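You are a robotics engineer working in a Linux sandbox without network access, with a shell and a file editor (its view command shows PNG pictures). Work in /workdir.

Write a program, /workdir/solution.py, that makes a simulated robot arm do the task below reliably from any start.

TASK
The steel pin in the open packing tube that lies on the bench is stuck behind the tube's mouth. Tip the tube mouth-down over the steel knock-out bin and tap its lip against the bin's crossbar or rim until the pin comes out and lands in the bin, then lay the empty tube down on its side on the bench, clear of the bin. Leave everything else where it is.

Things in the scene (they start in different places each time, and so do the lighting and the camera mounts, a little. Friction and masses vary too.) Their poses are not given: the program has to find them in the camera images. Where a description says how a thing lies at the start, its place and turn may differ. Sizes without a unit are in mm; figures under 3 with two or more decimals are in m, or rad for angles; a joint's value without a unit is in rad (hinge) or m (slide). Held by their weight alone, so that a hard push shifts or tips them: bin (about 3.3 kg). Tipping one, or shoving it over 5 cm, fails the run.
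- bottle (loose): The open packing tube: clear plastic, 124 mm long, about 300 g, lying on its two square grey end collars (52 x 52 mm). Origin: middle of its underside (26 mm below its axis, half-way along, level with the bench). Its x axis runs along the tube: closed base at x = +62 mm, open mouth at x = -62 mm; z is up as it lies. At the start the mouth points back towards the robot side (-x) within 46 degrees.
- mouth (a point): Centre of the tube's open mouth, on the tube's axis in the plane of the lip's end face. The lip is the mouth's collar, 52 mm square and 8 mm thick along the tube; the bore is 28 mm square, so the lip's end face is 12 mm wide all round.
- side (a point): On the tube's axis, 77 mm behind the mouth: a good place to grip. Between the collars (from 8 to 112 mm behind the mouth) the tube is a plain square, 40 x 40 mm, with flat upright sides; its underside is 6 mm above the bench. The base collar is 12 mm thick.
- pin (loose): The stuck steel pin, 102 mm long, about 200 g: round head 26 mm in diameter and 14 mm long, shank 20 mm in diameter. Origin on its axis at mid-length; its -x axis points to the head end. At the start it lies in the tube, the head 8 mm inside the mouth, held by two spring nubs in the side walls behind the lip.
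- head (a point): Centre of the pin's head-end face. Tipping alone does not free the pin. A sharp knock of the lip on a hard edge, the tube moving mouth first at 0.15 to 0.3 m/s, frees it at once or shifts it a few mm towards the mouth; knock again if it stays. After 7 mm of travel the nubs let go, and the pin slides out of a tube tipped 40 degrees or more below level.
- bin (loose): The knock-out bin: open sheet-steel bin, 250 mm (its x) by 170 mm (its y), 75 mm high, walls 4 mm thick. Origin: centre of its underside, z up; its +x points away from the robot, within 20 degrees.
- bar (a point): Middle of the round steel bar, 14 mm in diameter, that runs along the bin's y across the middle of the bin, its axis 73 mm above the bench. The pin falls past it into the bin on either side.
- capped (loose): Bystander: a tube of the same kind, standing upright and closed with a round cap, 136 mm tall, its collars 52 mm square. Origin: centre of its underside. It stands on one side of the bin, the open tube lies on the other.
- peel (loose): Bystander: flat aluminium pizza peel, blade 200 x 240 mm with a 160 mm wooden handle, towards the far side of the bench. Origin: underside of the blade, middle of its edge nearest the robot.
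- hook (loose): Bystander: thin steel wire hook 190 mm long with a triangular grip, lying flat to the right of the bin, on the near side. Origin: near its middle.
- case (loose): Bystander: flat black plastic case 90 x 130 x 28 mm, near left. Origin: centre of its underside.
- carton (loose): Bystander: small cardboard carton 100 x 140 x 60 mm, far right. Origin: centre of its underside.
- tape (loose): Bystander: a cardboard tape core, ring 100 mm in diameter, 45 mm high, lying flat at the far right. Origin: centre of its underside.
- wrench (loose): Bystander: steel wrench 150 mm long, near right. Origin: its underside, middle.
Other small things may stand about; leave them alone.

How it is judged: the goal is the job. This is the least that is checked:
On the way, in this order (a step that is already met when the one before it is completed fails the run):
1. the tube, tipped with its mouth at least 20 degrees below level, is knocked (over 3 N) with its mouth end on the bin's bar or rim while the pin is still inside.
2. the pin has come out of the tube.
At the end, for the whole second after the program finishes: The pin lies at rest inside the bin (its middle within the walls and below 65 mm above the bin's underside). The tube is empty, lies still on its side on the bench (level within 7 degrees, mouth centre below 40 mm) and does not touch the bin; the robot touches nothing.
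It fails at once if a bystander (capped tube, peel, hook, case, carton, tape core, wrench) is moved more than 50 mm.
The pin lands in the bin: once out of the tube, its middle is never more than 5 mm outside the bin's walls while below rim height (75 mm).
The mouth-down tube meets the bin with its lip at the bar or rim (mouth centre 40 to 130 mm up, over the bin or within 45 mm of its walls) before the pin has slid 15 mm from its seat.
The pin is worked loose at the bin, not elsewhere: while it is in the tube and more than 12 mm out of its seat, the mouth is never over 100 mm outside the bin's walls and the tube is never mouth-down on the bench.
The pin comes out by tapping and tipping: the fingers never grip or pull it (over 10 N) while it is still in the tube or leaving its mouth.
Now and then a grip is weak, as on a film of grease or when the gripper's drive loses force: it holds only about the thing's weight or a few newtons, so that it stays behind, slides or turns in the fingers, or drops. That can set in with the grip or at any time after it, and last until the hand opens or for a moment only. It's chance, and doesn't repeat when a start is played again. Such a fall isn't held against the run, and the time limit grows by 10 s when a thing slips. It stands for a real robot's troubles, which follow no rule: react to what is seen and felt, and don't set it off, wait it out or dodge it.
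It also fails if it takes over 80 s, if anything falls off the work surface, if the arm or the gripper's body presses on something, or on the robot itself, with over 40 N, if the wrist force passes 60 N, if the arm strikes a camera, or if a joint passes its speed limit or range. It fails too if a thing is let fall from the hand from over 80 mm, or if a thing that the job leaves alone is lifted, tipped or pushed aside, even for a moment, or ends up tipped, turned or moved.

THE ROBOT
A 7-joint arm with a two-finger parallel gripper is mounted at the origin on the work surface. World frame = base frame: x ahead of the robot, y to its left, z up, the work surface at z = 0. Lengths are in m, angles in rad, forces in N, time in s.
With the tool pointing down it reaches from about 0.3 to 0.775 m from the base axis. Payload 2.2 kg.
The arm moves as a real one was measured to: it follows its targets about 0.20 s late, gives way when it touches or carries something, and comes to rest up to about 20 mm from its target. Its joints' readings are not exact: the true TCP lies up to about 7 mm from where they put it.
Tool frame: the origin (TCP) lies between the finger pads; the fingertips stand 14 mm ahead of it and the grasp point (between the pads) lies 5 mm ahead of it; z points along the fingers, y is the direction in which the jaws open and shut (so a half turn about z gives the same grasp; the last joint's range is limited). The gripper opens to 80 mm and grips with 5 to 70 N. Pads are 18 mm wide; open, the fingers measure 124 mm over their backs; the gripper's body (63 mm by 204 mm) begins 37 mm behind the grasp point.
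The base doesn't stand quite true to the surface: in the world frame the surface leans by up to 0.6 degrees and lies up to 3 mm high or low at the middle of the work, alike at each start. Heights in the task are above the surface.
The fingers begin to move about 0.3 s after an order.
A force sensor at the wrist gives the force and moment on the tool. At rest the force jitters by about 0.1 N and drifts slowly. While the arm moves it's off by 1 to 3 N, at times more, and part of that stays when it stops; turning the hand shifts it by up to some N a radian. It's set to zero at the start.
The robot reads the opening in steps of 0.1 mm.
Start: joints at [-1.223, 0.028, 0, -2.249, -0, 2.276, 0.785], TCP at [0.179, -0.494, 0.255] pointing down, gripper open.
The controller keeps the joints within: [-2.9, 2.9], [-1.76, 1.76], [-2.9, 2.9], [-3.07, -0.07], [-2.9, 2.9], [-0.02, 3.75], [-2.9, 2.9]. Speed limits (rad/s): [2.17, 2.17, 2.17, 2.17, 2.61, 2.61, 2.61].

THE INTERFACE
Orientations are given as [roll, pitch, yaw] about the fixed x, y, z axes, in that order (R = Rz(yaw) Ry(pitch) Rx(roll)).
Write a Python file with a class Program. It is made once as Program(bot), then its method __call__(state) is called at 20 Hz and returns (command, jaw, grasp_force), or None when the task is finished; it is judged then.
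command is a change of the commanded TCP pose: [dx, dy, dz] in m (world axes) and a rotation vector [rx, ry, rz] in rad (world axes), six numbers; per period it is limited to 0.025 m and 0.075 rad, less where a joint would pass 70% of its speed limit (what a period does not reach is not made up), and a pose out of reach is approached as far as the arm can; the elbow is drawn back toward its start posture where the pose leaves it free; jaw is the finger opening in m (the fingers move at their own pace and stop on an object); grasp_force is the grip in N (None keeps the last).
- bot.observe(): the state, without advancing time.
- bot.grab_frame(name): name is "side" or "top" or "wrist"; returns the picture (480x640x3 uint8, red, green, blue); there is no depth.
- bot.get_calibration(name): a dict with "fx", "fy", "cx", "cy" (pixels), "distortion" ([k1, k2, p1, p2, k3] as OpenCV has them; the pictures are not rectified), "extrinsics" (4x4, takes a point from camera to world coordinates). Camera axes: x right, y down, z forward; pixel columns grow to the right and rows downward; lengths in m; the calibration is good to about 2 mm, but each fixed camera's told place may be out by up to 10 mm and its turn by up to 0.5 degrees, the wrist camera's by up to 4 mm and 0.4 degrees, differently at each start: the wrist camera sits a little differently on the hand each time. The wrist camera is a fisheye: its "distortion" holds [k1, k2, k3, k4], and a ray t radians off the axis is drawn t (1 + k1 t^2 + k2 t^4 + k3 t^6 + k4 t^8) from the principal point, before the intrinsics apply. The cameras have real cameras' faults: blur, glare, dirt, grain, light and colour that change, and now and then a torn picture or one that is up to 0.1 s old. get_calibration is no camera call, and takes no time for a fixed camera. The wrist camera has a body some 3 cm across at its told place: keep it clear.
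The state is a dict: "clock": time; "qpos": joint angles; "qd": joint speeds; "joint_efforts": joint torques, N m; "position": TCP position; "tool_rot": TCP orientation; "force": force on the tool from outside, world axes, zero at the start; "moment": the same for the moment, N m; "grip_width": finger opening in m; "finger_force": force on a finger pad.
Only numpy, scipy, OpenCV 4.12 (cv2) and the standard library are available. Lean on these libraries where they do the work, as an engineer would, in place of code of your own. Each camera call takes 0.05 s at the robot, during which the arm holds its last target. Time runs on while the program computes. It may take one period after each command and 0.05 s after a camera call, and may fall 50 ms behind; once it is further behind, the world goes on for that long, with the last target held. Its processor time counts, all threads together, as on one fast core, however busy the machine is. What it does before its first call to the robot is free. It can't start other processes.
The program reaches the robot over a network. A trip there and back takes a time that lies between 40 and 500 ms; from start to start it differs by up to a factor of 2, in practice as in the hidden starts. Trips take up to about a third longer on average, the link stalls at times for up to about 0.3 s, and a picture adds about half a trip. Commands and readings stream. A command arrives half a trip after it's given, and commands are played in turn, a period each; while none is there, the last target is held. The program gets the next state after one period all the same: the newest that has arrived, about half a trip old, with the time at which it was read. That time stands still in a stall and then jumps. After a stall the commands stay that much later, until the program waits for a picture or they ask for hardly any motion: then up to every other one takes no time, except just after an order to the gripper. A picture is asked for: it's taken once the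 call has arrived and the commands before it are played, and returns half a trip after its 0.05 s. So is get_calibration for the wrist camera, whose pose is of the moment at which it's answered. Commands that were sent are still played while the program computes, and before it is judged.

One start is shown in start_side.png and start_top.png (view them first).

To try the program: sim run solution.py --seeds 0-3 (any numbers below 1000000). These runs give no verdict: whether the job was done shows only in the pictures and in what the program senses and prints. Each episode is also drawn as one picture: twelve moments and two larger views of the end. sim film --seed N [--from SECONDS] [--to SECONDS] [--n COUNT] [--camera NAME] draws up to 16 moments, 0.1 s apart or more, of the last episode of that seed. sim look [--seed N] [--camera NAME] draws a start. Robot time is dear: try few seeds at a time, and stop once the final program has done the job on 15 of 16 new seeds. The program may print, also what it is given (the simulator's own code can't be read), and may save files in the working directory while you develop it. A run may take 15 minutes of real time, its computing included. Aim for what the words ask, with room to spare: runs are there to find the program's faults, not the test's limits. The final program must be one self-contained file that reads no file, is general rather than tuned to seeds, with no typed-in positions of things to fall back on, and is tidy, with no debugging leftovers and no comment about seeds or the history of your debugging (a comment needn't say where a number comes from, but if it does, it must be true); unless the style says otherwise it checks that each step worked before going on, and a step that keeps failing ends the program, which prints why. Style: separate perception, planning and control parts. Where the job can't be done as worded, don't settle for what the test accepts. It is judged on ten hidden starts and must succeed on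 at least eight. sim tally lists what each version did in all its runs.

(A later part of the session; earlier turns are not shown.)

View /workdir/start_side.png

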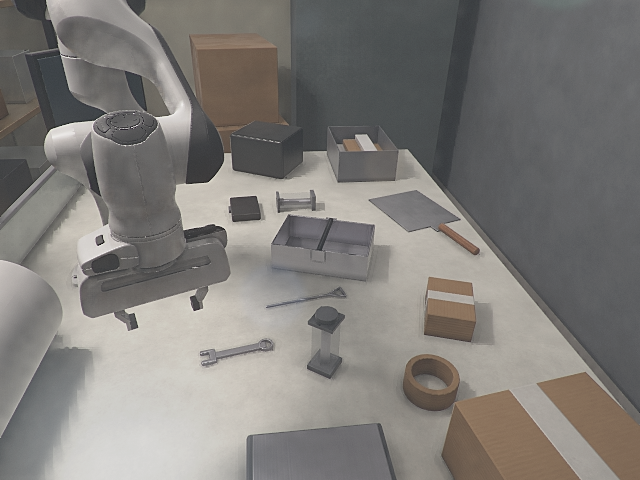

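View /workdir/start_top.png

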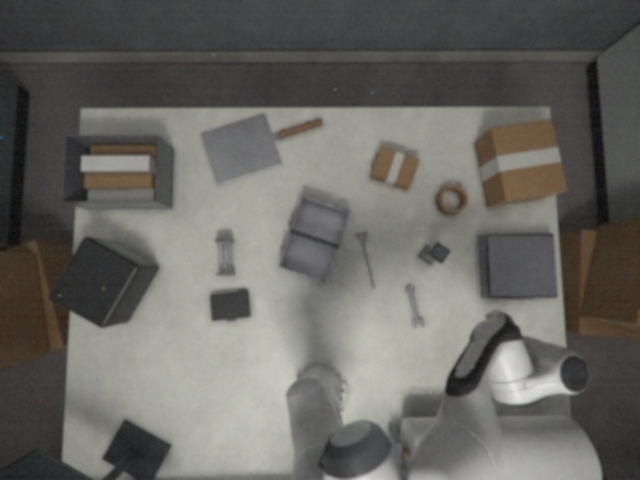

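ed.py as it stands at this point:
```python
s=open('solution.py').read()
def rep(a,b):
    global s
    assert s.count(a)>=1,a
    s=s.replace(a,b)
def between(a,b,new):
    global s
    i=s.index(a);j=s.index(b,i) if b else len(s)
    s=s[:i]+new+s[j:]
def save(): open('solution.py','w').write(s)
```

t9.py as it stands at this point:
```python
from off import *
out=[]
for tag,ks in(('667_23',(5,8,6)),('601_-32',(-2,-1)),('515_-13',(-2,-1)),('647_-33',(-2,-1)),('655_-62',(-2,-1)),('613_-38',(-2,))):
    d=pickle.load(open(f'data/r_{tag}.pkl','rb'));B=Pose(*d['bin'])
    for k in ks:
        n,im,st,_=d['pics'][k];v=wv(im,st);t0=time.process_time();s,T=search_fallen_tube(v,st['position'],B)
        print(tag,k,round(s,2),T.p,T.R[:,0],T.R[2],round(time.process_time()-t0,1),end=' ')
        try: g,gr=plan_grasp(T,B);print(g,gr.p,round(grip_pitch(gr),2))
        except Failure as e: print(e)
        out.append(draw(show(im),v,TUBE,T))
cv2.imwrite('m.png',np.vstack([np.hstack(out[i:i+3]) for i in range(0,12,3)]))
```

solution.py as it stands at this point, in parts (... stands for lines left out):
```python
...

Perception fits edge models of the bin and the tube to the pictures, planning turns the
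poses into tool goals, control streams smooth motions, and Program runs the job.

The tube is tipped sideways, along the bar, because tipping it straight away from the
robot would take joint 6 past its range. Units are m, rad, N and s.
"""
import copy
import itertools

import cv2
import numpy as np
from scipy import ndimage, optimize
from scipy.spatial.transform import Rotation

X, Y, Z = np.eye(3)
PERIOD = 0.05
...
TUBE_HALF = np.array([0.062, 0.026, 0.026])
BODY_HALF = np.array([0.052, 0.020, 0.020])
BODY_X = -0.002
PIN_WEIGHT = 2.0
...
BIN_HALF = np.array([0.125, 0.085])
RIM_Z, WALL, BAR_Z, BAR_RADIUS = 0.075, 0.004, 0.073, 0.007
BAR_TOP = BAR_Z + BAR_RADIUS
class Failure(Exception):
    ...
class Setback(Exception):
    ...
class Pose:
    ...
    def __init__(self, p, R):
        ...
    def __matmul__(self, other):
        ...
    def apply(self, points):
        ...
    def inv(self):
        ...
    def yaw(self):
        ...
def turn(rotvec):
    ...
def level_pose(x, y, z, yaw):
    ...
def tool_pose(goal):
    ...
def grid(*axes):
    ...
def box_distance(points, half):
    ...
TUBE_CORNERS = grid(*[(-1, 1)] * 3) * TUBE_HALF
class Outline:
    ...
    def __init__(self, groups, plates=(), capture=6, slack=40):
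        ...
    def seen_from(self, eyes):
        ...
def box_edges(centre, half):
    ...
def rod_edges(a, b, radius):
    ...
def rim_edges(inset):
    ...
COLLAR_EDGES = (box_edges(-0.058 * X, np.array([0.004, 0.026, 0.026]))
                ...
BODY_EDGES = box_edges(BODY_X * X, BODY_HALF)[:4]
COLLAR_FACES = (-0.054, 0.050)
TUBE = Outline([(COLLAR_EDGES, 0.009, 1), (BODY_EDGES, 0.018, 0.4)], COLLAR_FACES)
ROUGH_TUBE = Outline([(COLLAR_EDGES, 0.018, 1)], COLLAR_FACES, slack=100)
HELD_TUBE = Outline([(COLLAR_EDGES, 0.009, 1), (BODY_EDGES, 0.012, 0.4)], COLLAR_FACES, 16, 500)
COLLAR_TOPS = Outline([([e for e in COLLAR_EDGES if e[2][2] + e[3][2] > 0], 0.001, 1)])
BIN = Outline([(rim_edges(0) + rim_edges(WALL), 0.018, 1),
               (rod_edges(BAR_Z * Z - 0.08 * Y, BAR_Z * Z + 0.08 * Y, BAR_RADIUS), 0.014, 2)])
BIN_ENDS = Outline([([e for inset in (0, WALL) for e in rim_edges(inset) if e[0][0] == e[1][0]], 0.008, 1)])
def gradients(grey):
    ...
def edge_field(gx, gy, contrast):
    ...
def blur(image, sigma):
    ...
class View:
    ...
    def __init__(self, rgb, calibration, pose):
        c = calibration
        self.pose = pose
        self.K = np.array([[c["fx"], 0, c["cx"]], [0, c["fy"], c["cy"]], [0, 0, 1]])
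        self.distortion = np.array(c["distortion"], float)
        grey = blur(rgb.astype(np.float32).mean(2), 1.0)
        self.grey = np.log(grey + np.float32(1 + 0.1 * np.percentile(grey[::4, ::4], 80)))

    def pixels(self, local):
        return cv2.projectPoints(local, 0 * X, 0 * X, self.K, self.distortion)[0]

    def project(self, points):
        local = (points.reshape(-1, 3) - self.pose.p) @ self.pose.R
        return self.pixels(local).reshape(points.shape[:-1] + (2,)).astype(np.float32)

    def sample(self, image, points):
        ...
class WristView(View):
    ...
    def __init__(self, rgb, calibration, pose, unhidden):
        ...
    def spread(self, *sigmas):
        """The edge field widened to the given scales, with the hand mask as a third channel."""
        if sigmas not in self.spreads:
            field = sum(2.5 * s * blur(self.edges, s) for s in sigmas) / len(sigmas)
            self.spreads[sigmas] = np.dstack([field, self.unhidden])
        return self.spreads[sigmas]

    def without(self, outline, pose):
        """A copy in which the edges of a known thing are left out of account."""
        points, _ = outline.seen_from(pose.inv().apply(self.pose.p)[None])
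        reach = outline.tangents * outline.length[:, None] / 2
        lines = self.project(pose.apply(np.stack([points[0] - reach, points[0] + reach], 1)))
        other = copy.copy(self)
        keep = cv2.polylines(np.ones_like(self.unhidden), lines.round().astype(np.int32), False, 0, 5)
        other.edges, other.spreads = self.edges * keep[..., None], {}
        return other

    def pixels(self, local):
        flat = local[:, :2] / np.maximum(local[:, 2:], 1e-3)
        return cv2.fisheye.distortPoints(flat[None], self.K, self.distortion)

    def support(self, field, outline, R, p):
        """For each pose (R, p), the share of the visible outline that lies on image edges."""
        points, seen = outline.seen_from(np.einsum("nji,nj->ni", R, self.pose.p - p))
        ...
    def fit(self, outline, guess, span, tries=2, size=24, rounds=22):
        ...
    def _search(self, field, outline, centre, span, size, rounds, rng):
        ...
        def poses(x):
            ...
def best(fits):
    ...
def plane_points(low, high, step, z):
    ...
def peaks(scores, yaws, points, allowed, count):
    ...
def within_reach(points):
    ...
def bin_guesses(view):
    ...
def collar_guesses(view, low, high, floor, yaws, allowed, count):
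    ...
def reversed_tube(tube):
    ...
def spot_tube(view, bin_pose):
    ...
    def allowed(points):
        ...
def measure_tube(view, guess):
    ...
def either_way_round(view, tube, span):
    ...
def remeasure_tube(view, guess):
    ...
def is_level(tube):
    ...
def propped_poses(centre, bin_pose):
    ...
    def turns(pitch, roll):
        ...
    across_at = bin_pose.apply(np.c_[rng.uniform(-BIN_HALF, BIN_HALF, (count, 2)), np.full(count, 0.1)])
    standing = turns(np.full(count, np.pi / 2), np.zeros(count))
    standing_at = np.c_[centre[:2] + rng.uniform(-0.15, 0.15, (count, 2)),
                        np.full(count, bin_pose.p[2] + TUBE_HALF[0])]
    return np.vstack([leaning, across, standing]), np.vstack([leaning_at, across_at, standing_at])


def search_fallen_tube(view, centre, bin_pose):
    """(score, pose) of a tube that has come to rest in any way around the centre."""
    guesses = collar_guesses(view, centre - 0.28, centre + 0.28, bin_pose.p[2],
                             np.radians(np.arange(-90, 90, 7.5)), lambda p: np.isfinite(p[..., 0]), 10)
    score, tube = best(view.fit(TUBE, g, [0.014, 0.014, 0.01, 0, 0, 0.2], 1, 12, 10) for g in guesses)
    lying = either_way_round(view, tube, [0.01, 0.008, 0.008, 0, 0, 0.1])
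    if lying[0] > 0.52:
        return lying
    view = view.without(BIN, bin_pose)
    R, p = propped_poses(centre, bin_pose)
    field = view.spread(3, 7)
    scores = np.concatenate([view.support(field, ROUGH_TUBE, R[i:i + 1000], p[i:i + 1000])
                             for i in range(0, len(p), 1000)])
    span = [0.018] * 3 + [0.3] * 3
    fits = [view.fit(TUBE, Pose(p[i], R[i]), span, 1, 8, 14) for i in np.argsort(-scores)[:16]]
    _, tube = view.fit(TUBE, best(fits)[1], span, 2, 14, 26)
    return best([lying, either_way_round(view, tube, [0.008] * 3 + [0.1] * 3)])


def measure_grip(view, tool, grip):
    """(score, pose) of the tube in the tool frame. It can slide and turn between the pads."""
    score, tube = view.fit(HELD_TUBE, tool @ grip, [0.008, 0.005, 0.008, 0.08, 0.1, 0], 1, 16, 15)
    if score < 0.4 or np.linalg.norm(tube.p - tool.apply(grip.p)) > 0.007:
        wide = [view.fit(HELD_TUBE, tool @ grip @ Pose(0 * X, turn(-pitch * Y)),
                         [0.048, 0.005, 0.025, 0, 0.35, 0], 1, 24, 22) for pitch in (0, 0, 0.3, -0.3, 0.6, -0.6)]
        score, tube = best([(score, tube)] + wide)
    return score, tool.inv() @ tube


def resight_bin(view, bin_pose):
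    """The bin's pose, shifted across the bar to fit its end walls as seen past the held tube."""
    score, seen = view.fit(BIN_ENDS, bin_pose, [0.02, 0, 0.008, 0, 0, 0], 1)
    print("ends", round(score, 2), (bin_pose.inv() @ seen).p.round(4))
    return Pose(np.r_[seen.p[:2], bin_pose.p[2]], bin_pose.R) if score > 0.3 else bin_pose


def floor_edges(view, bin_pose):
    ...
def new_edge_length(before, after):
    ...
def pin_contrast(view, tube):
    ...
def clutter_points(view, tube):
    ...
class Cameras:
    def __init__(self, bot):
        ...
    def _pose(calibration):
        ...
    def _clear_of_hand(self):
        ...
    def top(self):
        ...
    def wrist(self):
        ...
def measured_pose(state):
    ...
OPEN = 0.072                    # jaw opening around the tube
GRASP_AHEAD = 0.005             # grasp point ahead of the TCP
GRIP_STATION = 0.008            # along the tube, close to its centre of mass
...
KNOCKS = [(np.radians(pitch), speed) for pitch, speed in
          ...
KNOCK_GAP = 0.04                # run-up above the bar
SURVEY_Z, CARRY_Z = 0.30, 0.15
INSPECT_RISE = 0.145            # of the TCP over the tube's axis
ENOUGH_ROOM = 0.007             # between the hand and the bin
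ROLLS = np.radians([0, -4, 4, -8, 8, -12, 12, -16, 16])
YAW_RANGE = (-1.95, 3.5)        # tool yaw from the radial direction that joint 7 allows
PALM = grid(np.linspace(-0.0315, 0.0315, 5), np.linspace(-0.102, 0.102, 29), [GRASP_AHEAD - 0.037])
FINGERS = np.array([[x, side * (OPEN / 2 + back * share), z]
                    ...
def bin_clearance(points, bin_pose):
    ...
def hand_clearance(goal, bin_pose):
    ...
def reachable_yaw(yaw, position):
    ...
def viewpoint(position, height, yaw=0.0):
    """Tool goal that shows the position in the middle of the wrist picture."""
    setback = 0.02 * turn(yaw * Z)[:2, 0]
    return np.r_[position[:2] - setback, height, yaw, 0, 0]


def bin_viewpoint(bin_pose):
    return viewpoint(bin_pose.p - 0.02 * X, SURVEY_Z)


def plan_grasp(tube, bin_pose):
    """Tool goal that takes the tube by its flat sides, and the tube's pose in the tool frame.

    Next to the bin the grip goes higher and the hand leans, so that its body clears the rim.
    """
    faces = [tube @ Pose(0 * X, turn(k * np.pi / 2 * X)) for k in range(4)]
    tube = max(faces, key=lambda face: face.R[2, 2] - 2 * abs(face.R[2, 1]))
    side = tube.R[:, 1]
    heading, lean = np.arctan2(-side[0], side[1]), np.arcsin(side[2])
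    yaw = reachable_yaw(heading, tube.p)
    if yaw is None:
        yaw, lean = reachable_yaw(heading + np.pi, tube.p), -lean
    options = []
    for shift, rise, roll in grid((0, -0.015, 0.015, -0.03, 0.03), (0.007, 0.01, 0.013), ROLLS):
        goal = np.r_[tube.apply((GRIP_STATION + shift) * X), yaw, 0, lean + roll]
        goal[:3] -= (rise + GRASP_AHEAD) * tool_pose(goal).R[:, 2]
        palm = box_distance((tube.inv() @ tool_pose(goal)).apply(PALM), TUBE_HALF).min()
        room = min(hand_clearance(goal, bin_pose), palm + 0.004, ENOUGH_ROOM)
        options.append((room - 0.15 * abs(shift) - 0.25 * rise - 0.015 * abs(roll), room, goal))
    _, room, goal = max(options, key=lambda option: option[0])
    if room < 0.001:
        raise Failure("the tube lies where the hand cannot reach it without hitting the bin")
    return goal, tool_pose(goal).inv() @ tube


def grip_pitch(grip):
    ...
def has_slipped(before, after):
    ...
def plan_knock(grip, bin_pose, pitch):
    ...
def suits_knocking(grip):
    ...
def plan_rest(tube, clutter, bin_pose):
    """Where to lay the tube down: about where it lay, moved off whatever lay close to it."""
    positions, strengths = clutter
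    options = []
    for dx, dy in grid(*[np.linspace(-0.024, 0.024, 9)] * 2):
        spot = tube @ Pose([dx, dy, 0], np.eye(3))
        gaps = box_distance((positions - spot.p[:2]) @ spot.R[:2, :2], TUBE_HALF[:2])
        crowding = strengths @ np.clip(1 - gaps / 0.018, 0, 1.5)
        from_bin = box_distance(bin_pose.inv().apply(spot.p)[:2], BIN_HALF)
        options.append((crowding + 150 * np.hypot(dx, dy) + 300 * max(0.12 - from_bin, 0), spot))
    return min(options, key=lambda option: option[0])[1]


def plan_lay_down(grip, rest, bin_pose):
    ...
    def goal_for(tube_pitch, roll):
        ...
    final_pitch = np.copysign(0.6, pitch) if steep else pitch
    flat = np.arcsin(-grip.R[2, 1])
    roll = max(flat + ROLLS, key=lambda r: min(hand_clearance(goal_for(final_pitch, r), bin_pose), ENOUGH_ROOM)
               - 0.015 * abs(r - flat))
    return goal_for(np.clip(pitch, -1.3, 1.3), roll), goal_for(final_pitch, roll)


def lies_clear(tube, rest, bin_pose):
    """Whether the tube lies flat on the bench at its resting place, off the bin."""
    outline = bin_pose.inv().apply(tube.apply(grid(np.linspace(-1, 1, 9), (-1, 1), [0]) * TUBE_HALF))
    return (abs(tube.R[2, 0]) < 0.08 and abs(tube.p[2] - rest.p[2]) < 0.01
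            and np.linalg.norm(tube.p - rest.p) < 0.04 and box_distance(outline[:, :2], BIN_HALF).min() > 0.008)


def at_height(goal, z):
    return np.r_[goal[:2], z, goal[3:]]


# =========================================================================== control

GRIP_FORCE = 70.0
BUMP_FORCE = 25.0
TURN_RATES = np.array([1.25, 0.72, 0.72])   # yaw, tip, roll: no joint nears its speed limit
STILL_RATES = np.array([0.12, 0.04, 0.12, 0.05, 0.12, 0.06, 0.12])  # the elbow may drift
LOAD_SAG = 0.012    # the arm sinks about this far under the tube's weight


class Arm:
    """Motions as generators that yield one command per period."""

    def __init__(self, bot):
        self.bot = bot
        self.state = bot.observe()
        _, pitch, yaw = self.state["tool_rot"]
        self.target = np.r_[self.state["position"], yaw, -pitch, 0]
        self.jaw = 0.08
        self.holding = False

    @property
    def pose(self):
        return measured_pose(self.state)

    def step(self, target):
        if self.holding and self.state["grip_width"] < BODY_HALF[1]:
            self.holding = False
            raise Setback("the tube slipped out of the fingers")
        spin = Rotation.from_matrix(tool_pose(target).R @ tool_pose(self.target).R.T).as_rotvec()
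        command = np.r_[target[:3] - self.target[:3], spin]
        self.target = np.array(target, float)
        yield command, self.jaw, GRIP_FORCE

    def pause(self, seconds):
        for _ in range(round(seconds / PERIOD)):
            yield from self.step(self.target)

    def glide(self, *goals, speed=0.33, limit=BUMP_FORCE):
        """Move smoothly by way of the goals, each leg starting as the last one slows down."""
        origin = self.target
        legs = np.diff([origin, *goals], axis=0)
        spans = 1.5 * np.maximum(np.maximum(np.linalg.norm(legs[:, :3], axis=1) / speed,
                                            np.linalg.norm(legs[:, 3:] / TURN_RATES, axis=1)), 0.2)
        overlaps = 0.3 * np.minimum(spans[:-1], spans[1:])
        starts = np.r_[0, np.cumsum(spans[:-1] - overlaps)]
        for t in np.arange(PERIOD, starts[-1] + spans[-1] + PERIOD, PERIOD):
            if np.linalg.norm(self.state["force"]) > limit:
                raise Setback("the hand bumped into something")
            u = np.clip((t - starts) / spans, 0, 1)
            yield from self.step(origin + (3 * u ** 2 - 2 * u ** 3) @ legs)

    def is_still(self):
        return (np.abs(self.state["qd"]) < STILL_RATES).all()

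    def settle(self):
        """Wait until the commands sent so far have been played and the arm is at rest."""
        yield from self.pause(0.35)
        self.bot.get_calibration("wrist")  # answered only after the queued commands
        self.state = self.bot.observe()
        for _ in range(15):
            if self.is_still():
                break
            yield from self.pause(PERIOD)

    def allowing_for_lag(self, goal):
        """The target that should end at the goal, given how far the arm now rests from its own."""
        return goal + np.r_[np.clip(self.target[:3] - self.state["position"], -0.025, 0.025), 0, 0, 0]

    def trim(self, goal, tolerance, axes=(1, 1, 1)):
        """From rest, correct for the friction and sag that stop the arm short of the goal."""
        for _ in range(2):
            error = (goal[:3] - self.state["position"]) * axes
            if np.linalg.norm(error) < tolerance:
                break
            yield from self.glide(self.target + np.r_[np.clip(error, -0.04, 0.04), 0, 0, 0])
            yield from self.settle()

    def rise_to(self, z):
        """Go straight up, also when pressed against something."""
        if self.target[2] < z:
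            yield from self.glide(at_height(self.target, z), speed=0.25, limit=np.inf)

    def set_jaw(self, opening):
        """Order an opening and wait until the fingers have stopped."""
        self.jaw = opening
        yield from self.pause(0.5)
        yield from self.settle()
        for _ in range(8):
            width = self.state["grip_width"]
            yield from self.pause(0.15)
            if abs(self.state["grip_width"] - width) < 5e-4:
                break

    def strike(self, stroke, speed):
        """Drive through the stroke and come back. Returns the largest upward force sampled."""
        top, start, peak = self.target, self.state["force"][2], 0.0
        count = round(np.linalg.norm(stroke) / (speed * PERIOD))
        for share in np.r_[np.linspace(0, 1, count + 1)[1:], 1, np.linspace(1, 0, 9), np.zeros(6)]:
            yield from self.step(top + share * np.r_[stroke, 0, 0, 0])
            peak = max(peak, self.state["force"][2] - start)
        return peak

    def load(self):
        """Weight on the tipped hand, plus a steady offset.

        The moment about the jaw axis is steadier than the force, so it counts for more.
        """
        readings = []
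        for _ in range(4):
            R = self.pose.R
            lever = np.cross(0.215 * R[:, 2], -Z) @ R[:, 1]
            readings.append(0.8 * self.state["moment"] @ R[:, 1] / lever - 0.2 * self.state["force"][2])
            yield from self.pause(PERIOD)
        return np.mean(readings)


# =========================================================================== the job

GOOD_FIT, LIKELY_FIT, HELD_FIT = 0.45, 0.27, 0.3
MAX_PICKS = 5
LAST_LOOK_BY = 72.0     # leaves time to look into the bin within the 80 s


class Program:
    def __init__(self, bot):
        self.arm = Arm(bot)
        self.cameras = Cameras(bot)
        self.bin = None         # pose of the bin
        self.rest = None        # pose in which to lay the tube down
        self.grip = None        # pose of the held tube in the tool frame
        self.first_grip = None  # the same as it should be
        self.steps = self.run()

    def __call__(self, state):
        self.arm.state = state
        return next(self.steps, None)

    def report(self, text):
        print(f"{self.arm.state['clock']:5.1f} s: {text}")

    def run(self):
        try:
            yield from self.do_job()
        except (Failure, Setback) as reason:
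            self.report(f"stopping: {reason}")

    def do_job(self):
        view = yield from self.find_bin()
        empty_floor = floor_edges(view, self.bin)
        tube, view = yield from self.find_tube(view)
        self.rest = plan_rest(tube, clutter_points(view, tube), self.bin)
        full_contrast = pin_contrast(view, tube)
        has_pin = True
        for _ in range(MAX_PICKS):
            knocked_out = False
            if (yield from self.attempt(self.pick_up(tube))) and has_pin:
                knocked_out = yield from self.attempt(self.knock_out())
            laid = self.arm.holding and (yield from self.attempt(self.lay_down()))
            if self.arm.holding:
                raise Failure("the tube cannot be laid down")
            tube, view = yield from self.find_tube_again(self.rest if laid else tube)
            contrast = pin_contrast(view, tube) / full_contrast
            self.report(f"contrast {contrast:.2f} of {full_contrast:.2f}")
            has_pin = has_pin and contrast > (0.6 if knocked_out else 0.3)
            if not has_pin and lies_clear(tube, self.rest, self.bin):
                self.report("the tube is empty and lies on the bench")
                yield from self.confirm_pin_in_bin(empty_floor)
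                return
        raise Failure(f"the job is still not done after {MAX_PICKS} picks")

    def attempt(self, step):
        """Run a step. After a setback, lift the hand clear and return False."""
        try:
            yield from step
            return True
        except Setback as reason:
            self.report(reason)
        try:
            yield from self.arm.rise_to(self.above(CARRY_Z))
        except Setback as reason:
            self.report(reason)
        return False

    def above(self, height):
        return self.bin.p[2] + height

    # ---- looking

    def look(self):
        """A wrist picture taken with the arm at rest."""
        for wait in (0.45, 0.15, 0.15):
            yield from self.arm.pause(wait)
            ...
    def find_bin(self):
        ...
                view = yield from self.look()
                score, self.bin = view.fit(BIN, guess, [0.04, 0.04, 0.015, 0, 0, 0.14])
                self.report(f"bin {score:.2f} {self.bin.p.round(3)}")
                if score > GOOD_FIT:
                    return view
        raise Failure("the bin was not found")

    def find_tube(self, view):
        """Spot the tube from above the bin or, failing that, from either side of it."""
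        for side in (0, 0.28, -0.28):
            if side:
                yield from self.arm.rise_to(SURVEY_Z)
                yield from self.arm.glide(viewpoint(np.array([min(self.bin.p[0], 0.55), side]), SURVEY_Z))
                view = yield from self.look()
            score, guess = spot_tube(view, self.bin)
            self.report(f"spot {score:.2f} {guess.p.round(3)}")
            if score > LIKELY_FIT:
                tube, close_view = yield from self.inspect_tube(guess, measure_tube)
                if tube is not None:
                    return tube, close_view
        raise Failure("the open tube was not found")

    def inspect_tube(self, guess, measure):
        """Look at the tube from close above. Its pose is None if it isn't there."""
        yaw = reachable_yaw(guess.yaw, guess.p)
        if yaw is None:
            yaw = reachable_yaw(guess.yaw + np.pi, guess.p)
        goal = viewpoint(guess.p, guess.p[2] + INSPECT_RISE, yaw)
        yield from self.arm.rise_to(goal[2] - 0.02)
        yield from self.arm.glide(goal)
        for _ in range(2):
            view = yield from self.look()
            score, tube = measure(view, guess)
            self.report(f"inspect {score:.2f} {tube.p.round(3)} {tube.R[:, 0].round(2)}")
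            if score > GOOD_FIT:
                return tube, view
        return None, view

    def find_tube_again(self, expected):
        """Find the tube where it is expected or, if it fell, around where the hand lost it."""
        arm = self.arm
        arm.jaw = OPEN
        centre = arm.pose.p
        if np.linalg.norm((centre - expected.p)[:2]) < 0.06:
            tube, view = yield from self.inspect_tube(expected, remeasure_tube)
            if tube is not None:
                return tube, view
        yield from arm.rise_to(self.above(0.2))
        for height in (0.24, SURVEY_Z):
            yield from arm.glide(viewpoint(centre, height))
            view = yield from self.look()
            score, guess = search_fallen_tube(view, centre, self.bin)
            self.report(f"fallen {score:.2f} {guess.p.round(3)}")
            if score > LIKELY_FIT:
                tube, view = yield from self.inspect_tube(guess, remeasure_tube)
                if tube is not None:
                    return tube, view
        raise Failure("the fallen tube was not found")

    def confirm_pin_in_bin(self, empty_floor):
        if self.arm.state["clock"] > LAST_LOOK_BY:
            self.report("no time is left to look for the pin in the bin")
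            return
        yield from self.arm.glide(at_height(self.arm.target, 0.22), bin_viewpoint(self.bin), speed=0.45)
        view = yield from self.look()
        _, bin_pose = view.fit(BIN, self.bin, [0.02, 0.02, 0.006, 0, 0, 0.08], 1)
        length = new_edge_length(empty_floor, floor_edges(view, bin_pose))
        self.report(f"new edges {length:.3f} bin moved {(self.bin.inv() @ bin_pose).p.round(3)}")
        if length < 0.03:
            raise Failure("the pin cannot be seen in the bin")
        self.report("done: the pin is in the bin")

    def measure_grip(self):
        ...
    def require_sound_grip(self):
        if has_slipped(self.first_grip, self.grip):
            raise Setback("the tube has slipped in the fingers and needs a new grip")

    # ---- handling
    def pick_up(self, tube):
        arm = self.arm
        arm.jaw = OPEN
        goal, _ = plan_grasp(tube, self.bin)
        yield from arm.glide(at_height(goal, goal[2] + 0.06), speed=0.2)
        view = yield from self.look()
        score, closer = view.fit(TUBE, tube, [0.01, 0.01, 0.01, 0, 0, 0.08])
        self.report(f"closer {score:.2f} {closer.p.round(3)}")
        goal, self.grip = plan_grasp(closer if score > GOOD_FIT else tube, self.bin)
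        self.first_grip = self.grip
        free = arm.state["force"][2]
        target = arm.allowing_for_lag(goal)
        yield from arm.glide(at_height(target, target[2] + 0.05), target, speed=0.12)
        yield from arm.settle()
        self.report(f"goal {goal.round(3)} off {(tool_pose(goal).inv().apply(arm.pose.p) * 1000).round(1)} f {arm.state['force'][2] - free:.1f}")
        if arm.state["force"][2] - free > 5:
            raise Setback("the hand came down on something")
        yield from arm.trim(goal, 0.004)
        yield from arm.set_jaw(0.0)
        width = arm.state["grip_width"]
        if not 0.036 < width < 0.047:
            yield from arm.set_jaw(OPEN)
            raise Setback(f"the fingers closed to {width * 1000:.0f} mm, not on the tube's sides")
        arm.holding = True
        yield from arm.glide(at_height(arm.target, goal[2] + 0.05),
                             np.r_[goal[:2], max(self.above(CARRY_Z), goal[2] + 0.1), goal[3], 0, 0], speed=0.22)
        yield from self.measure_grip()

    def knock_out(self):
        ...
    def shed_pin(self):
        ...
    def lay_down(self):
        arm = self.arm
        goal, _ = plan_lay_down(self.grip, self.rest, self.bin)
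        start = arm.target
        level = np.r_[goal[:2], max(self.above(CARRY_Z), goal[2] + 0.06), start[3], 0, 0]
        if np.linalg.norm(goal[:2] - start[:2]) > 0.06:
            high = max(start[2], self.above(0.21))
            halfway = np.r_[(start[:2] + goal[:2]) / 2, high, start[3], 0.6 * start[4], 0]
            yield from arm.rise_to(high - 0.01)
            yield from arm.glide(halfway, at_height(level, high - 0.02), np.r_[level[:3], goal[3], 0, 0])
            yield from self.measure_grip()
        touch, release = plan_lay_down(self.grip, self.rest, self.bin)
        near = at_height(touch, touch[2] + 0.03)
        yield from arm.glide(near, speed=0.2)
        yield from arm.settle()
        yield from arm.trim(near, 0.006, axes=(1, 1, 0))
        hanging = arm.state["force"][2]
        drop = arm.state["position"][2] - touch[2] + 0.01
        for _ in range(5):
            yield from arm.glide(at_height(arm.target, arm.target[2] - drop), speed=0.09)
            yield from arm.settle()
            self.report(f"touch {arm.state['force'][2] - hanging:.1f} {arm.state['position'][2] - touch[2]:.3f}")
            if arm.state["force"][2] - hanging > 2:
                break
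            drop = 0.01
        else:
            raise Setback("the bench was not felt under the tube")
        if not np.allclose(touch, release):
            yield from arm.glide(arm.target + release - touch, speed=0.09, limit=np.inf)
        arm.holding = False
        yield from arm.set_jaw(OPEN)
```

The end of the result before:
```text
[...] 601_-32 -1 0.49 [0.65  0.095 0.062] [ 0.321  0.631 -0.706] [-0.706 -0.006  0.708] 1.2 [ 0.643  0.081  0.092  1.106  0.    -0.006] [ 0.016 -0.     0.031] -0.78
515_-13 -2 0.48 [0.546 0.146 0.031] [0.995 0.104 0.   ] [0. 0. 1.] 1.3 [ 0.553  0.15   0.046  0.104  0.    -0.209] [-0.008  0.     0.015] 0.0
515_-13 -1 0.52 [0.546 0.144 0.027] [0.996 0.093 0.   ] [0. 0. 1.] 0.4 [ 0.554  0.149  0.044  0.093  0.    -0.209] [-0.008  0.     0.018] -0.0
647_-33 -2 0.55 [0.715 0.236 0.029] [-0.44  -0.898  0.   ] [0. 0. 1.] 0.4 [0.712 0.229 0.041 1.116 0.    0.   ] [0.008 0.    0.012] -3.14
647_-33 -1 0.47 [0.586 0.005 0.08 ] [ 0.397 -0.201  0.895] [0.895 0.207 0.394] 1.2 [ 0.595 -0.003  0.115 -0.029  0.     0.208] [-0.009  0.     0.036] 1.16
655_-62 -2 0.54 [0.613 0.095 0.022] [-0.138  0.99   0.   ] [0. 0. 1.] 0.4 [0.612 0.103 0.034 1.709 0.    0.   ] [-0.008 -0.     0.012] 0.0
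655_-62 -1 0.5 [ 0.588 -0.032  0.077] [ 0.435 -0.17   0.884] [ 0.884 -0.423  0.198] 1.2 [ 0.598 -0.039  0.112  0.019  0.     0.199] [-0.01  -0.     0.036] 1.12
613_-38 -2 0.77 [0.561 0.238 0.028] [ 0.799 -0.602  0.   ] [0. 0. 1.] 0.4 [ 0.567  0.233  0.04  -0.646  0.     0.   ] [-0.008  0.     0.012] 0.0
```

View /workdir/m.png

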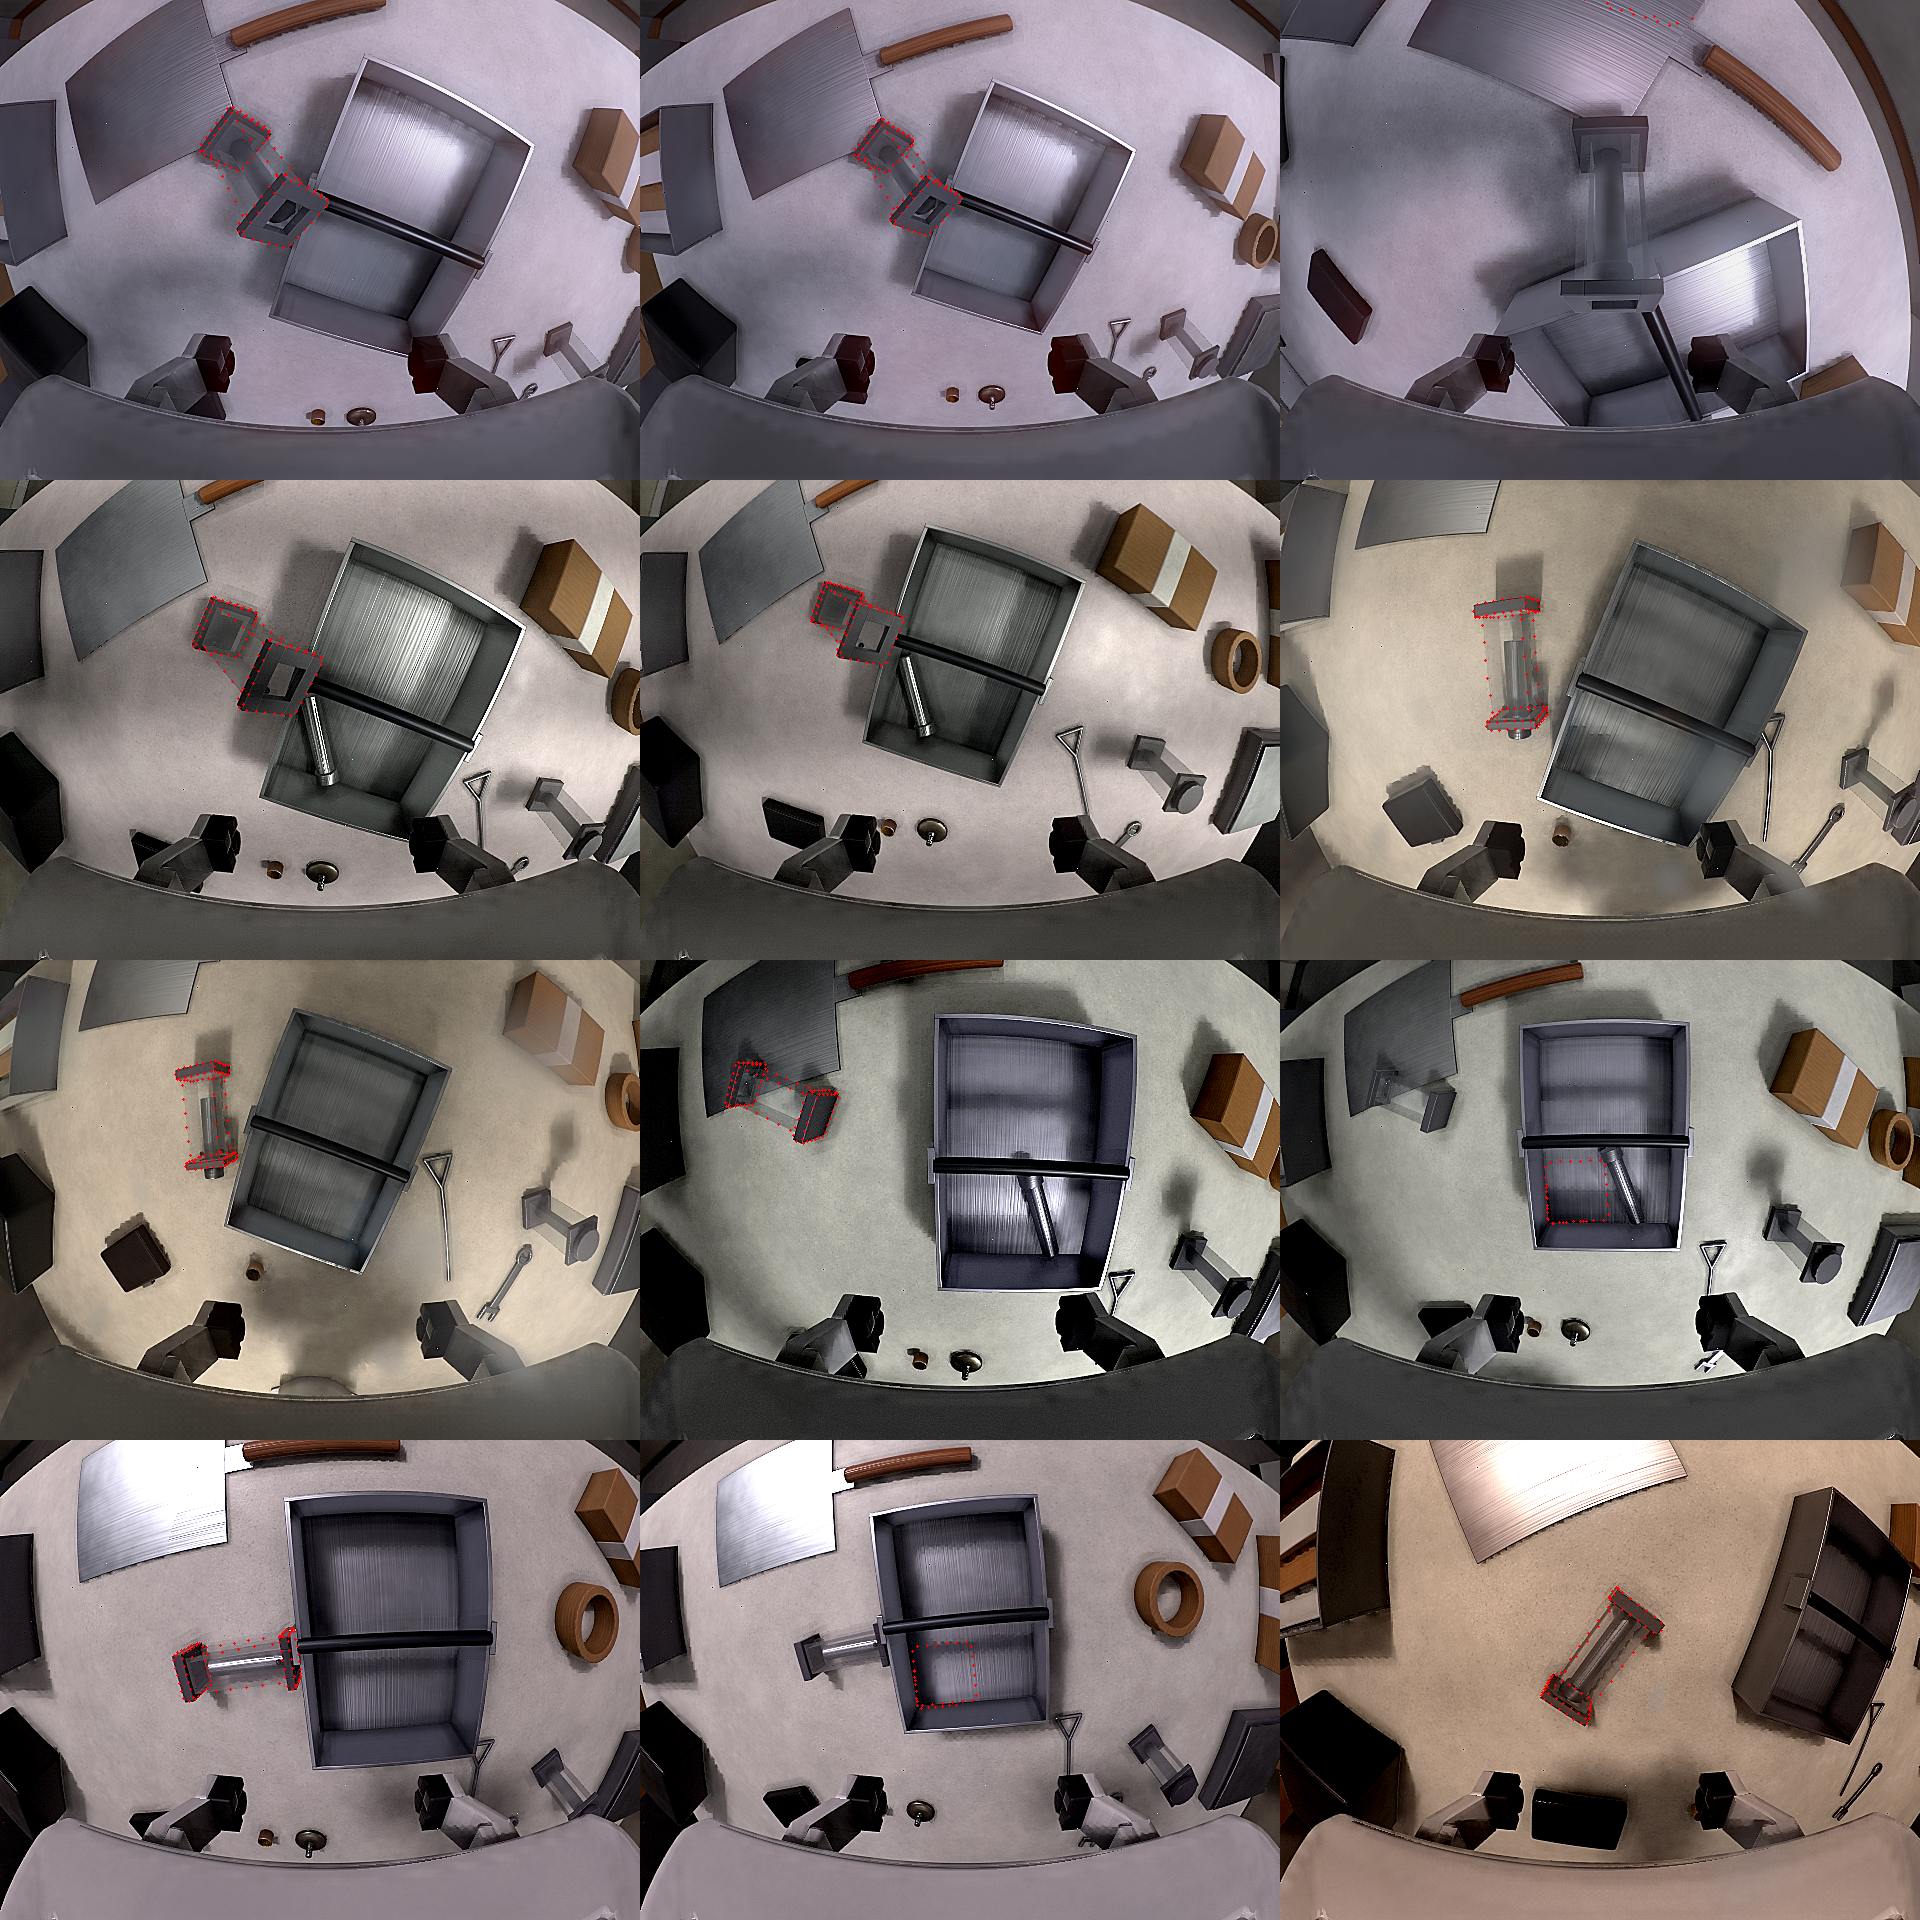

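```bash
cd /workdir; python3 - <<'E'
from ed import *
between("    def without(","    def pixels(self, local):\n        flat","")
rep("import copy\n","")
between("def search_fallen_tube","def measure_grip(view",'''def search_fallen_tube(view, survey, centre, bin_pose):
    """(score, pose) of a tube that has come to rest in any way around the centre.

    Edges that the first survey picture showed too, such as the bin's, count against a pose.
    """
    def novelty(outline, sigmas, R, p):
        now, before = (v.support(v.spread(*sigmas), outline, R, p) for v in (view, survey))
        return now - 0.7 * np.maximum(before, 0)

    def discounted(fit):
        return novelty(TUBE, [1], fit[1].R[None], fit[1].p[None])[0], fit[1]

    guesses = collar_guesses(view, centre - 0.28, centre + 0.28, bin_pose.p[2],
                             np.radians(np.arange(-90, 90, 7.5)), lambda points: points[..., 0] > 0.2, 12)
    _, tube = best(view.fit(TUBE, g, [0.014, 0.014, 0.01, 0, 0, 0.2], 1, 12, 10) for g in guesses)
    lying = either_way_round(view, tube, [0.01, 0.008, 0.008, 0, 0, 0.1])
    if lying[0] > 0.52:
        return lying
    R, p = propped_poses(centre, bin_pose)
    scores = np.concatenate([novelty(ROUGH_TUBE, (3, 7), R[i:i + 1000], p[i:i + 1000])
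                             for i in range(0, len(p), 1000)])
    span = [0.018] * 3 + [0.3] * 3
    _, tube = best(discounted(view.fit(TUBE, Pose(p[i], R[i]), span, 1, 8, 14)) for i in np.argsort(-scores)[:16])
    _, tube = view.fit(TUBE, tube, span, 2, 14, 26)
    return best([discounted(lying), discounted(either_way_round(view, tube, [0.008] * 3 + [0.1] * 3))])


''')
rep('''    setback = 0.02 * turn(yaw * Z)[:2, 0]
    return np.r_[position[:2] - setback, height, yaw, 0, 0]''','''    xy = position[:2] - 0.02 * turn(yaw * Z)[:2, 0]
    return np.r_[xy * min(1, 0.74 / np.linalg.norm(xy)), height, yaw, 0, 0]''')
rep('''    if room < 0.001:
        raise Failure("the tube lies where the hand cannot reach it without hitting the bin")''','''    if room < 0.001 or np.linalg.norm(goal[:2]) > 0.8:
        raise Failure("the tube lies where the hand cannot get at it")''')
between("def lies_clear","def at_height",'''def lies_clear(tube, rest, bin_pose):
    """Whether the tube lies flat at bench level and off the bin."""
    outline = bin_pose.inv().apply(tube.apply(grid(np.linspace(-1, 1, 9), (-1, 1), [0]) * TUBE_HALF))
    return (is_level(tube) and abs(tube.p[2] - rest.p[2]) < 0.01
            and box_distance(outline[:, :2], BIN_HALF).min() > 0.008)


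''')
rep('''    def is_still(self):''','''    def grips_firmly(self):
        return self.state["finger_force"] > 0.6 * GRIP_FORCE

    def is_still(self):''')
between("    def do_job","    def attempt",'''    def do_job(self):
        self.survey = yield from self.find_bin()
        tube, view = yield from self.find_tube()
        self.rest = plan_rest(tube, clutter_points(view, tube), self.bin)
        full_contrast = pin_contrast(view, tube)
        has_pin, felt_pin_go = True, False
        for _ in range(MAX_PICKS):
            if (yield from self.attempt(self.pick_up(tube))) and has_pin:
                felt_pin_go = yield from self.attempt(self.knock_out())
            laid = self.arm.holding and (yield from self.attempt(self.lay_down()))
            if self.arm.holding:
                raise Failure("the tube cannot be laid down")
            tube, view = yield from self.find_tube_again(self.rest if laid else tube)
            in_place = np.linalg.norm(tube.p - self.rest.p) < 0.04
            contrast = pin_contrast(view, tube) / full_contrast
            has_pin = (in_place and contrast > 0.6) if felt_pin_go else contrast > 0.3
            self.report(f"the tube {'holds the pin' if has_pin else 'is empty'} (contrast {contrast:.2f})")
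            if not has_pin and lies_clear(tube, self.rest, self.bin) and (in_place or self.time_left() < 25):
                yield from self.confirm_pin_in_bin()
                return
        raise Failure(f"the job is still not done after {MAX_PICKS} picks")

''')
rep('''    # ---- looking''','''    def time_left(self):
        return TIME_LIMIT - self.arm.state["clock"]

    # ---- looking''')
rep("LAST_LOOK_BY = 72.0     # leaves time to look into the bin within the 80 s\n","TIME_LIMIT = 80.0\n")
rep("        self.rest = None ","        self.survey = None      # first picture of the bin and its surroundings\n        self.rest = None ")
rep("def confirm_pin_in_bin(self, empty_floor):\n        if self.arm.state[\"clock\"] > LAST_LOOK_BY:","def confirm_pin_in_bin(self):\n        if self.time_left() < 8:")
rep("new_edge_length(empty_floor,","new_edge_length(floor_edges(self.survey, self.bin),")
rep("length < 0.03","length < 0.06")
rep('''    def find_tube(self, view):
        """Spot the tube from above the bin or, failing that, from either side of it."""
''','''    def find_tube(self):
        """Spot the tube from above the bin or, failing that, from either side of it."""
        view = self.survey
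''')
rep('''        yaw = reachable_yaw(guess.yaw, guess.p)
        if yaw is None:
            yaw = reachable_yaw(guess.yaw + np.pi, guess.p)
        goal = viewpoint(guess.p, guess.p[2] + INSPECT_RISE, yaw)
''','''        goal = viewpoint(guess.p, guess.p[2] + INSPECT_RISE, grasp_attitude(guess)[1])
''')
between('''def plan_grasp''','''    options = []
    for shift''','''def grasp_attitude(tube):
    """The tube's pose with its most upright sides on y, and the tool yaw and roll that suit them."""
    faces = [tube @ Pose(0 * X, turn(k * np.pi / 2 * X)) for k in range(4)]
    tube = max(faces, key=lambda face: face.R[2, 2] - 2 * abs(face.R[2, 1]))
    side = tube.R[:, 1]
    heading, lean = np.arctan2(-side[0], side[1]), np.arcsin(side[2])
    yaw = reachable_yaw(heading, tube.p)
    if yaw is None:
        return tube, reachable_yaw(heading + np.pi, tube.p), -lean
    return tube, yaw, lean


def plan_grasp(tube, bin_pose):
    """Tool goal that takes the tube by its flat sides, and the tube's pose in the tool frame.

    Next to the bin the grip goes higher and the hand leans, so that its body clears the rim.
    """
    tube, yaw, lean = grasp_attitude(tube)
''')
rep("(0, -0.015, 0.015, -0.03, 0.03)","(0, -0.015, 0.015, -0.03, 0.027, -0.045)")
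between("        yield from arm.rise_to(self.above(0.2))",'            self.report(f"fallen','''        yield from arm.rise_to(self.above(0.2))
        yield from arm.glide(np.r_[arm.target[:2], 0.24, arm.target[3], 0, 0])
        for spot, height in ((centre, 0.24), ((centre + self.rest.p) / 2, SURVEY_Z), (centre + 0.08 * X, SURVEY_Z)):
            yield from arm.glide(viewpoint(spot, height))
            view = yield from self.look()
            score, guess = search_fallen_tube(view, self.survey, spot, self.bin)
''')
rep('''        if has_slipped(self.first_grip, self.grip):
            raise Setback("the tube has slipped in the fingers and needs a new grip")''','''        if has_slipped(self.first_grip, self.grip):
            raise Setback("the tube has slipped in the fingers and needs a new grip")
        if not self.arm.grips_firmly():
            raise Setback("the fingers have lost force and need a new grip")''')
rep('''        if not 0.036 < width < 0.047:
            yield from arm.set_jaw(OPEN)
            raise Setback(f"the fingers closed to {width * 1000:.0f} mm, not on the tube's sides")''','''        if not (0.036 < width < 0.047 and arm.grips_firmly()):
            force = arm.state["finger_force"]
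            yield from arm.set_jaw(OPEN)
            raise Setback(f"poor grip: the fingers closed to {width * 1000:.0f} mm with {force:.0f} N")''')
rep("        yield from arm.glide(near, speed=0.2)\n","        yield from arm.glide(np.r_[near[:2], max(arm.target[2], near[2]), near[3], 0, 0], near, speed=0.2)\n")
rep("arm.target[2] - drop), speed=0.09)","arm.target[2] - drop), speed=0.07, limit=1.5 * BUMP_FORCE)")
rep('    print("ends", round(score, 2), (bin_pose.inv() @ seen).p.round(4))\n',"")
rep("if score > 0.3 else bin_pose","if score > 0.35 else bin_pose")
save()
E
sed -i "s/search_fallen_tube(v,st\['position'\],B)/search_fallen_tube(v,wv(*d['pics'][1][1:3]),st['position'],B)/" t9.py
cat >> t9.py <<'E'
d=pickle.load(open(f'data/r_667_23.pkl','rb'));B=Pose(*d['bin']);sv=wv(*d['pics'][1][1:3])
s,T=search_fallen_tube(wv(*d['pics'][5][1:3]),sv,d['pics'][5][2]['position'],B)
for k in(6,9):
    s,T2=remeasure_tube(wv(*d['pics'][k][1:3]),T);print(s,T2.p,T2.R[:,0]);g,gr=plan_grasp(T2,B);print(plan_lay_down(gr,Pose(*d['rest']),B),d['rest'][0])
E
OMP_NUM_THREADS=1 OPENBLAS_NUM_THREADS=1 python3 t9.py
```

```text
667_23 5 0.59 [0.713 0.154 0.066] [ 0.479  0.535 -0.696] [-0.696 -0.019  0.717] 1.5 [ 0.702  0.142  0.097  0.859  0.    -0.019] [0.016 0.    0.03 ] -0.77
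667_23 8 0.62 [0.713 0.153 0.065] [ 0.49   0.528 -0.693] [-0.693 -0.018  0.721] 1.4 [ 0.702  0.142  0.095  0.84   0.    -0.018] [0.016 0.    0.03 ] -0.77
667_23 6 0.43 [ 0.64  -0.009  0.122] [0.131 0.98  0.149] [0.149 0.098 0.984] 1.5 [ 0.642 -0.001  0.135  1.453  0.     0.098] [-0.008  0.     0.013] 0.15
601_-32 -2 0.52 [0.65  0.098 0.062] [ 0.338  0.632 -0.697] [-0.697 -0.015  0.717] 1.4 [ 0.642  0.085  0.092  1.094  0.    -0.015] [0.016 0.    0.03 ] -0.77
601_-32 -1 0.46 [0.65  0.097 0.057] [ 0.334  0.634 -0.698] [-0.698 -0.01   0.716] 1.4 [ 0.643  0.083  0.088  1.095  0.    -0.01 ] [0.016 0.    0.03 ] -0.77
515_-13 -2 0.48 [0.546 0.146 0.031] [0.995 0.104 0.   ] [0. 0. 1.] 1.4 [ 0.553  0.15   0.046  0.104  0.    -0.209] [-0.008  0.     0.015] 0.0
515_-13 -1 0.52 [0.546 0.144 0.027] [0.996 0.093 0.   ] [0. 0. 1.] 0.5 [ 0.554  0.149  0.044  0.093  0.    -0.209] [-0.008  0.     0.018] -0.0
647_-33 -2 0.55 [0.715 0.236 0.029] [-0.44  -0.898  0.   ] [0. 0. 1.] 0.5 [0.712 0.229 0.041 1.116 0.    0.   ] [0.008 0.    0.012] -3.14
647_-33 -1 0.25 [0.902 0.033 0.041] [0.972 0.234 0.   ] [0. 0. 1.] 1.5 the tube lies where the hand cannot get at it
655_-62 -2 0.54 [0.613 0.095 0.022] [-0.138  0.99   0.   ] [0. 0. 1.] 0.5 [0.612 0.103 0.034 1.709 0.    0.   ] [-0.008 -0.     0.012] 0.0
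655_-62 -1 0.36 [ 0.803 -0.044  0.078] [ 0.521  0.028 -0.853] [-0.853  0.001  0.521] 1.4 [ 0.792 -0.044  0.115  0.053  0.     0.001] [0.011 0.    0.037] -1.02
613_-38 -2 0.77 [0.561 0.238 0.028] [ 0.799 -0.602  0.   ] [0. 0. 1.] 0.5 [ 0.567  0.233  0.04  -0.646  0.     0.   ] [-0.008  0.     0.012] 0.0
0.4530095780769901 [0.708 0.155 0.054] [ 0.55   0.587 -0.594]
(array([ 0.615,  0.304,  0.089, -0.267,  0.   , -0.   ]), array([ 0.615,  0.304,  0.089, -0.267,  0.   , -0.   ])) [0.606 0.307 0.029]
0.5881231009774173 [0.709 0.149 0.063] [ 0.49   0.521 -0.699]
(array([ 0.625,  0.301,  0.095, -0.267,  0.   ,  0.   ]), array([ 0.625,  0.301,  0.095, -0.267,  0.   ,  0.   ])) [0.606 0.307 0.029]
```

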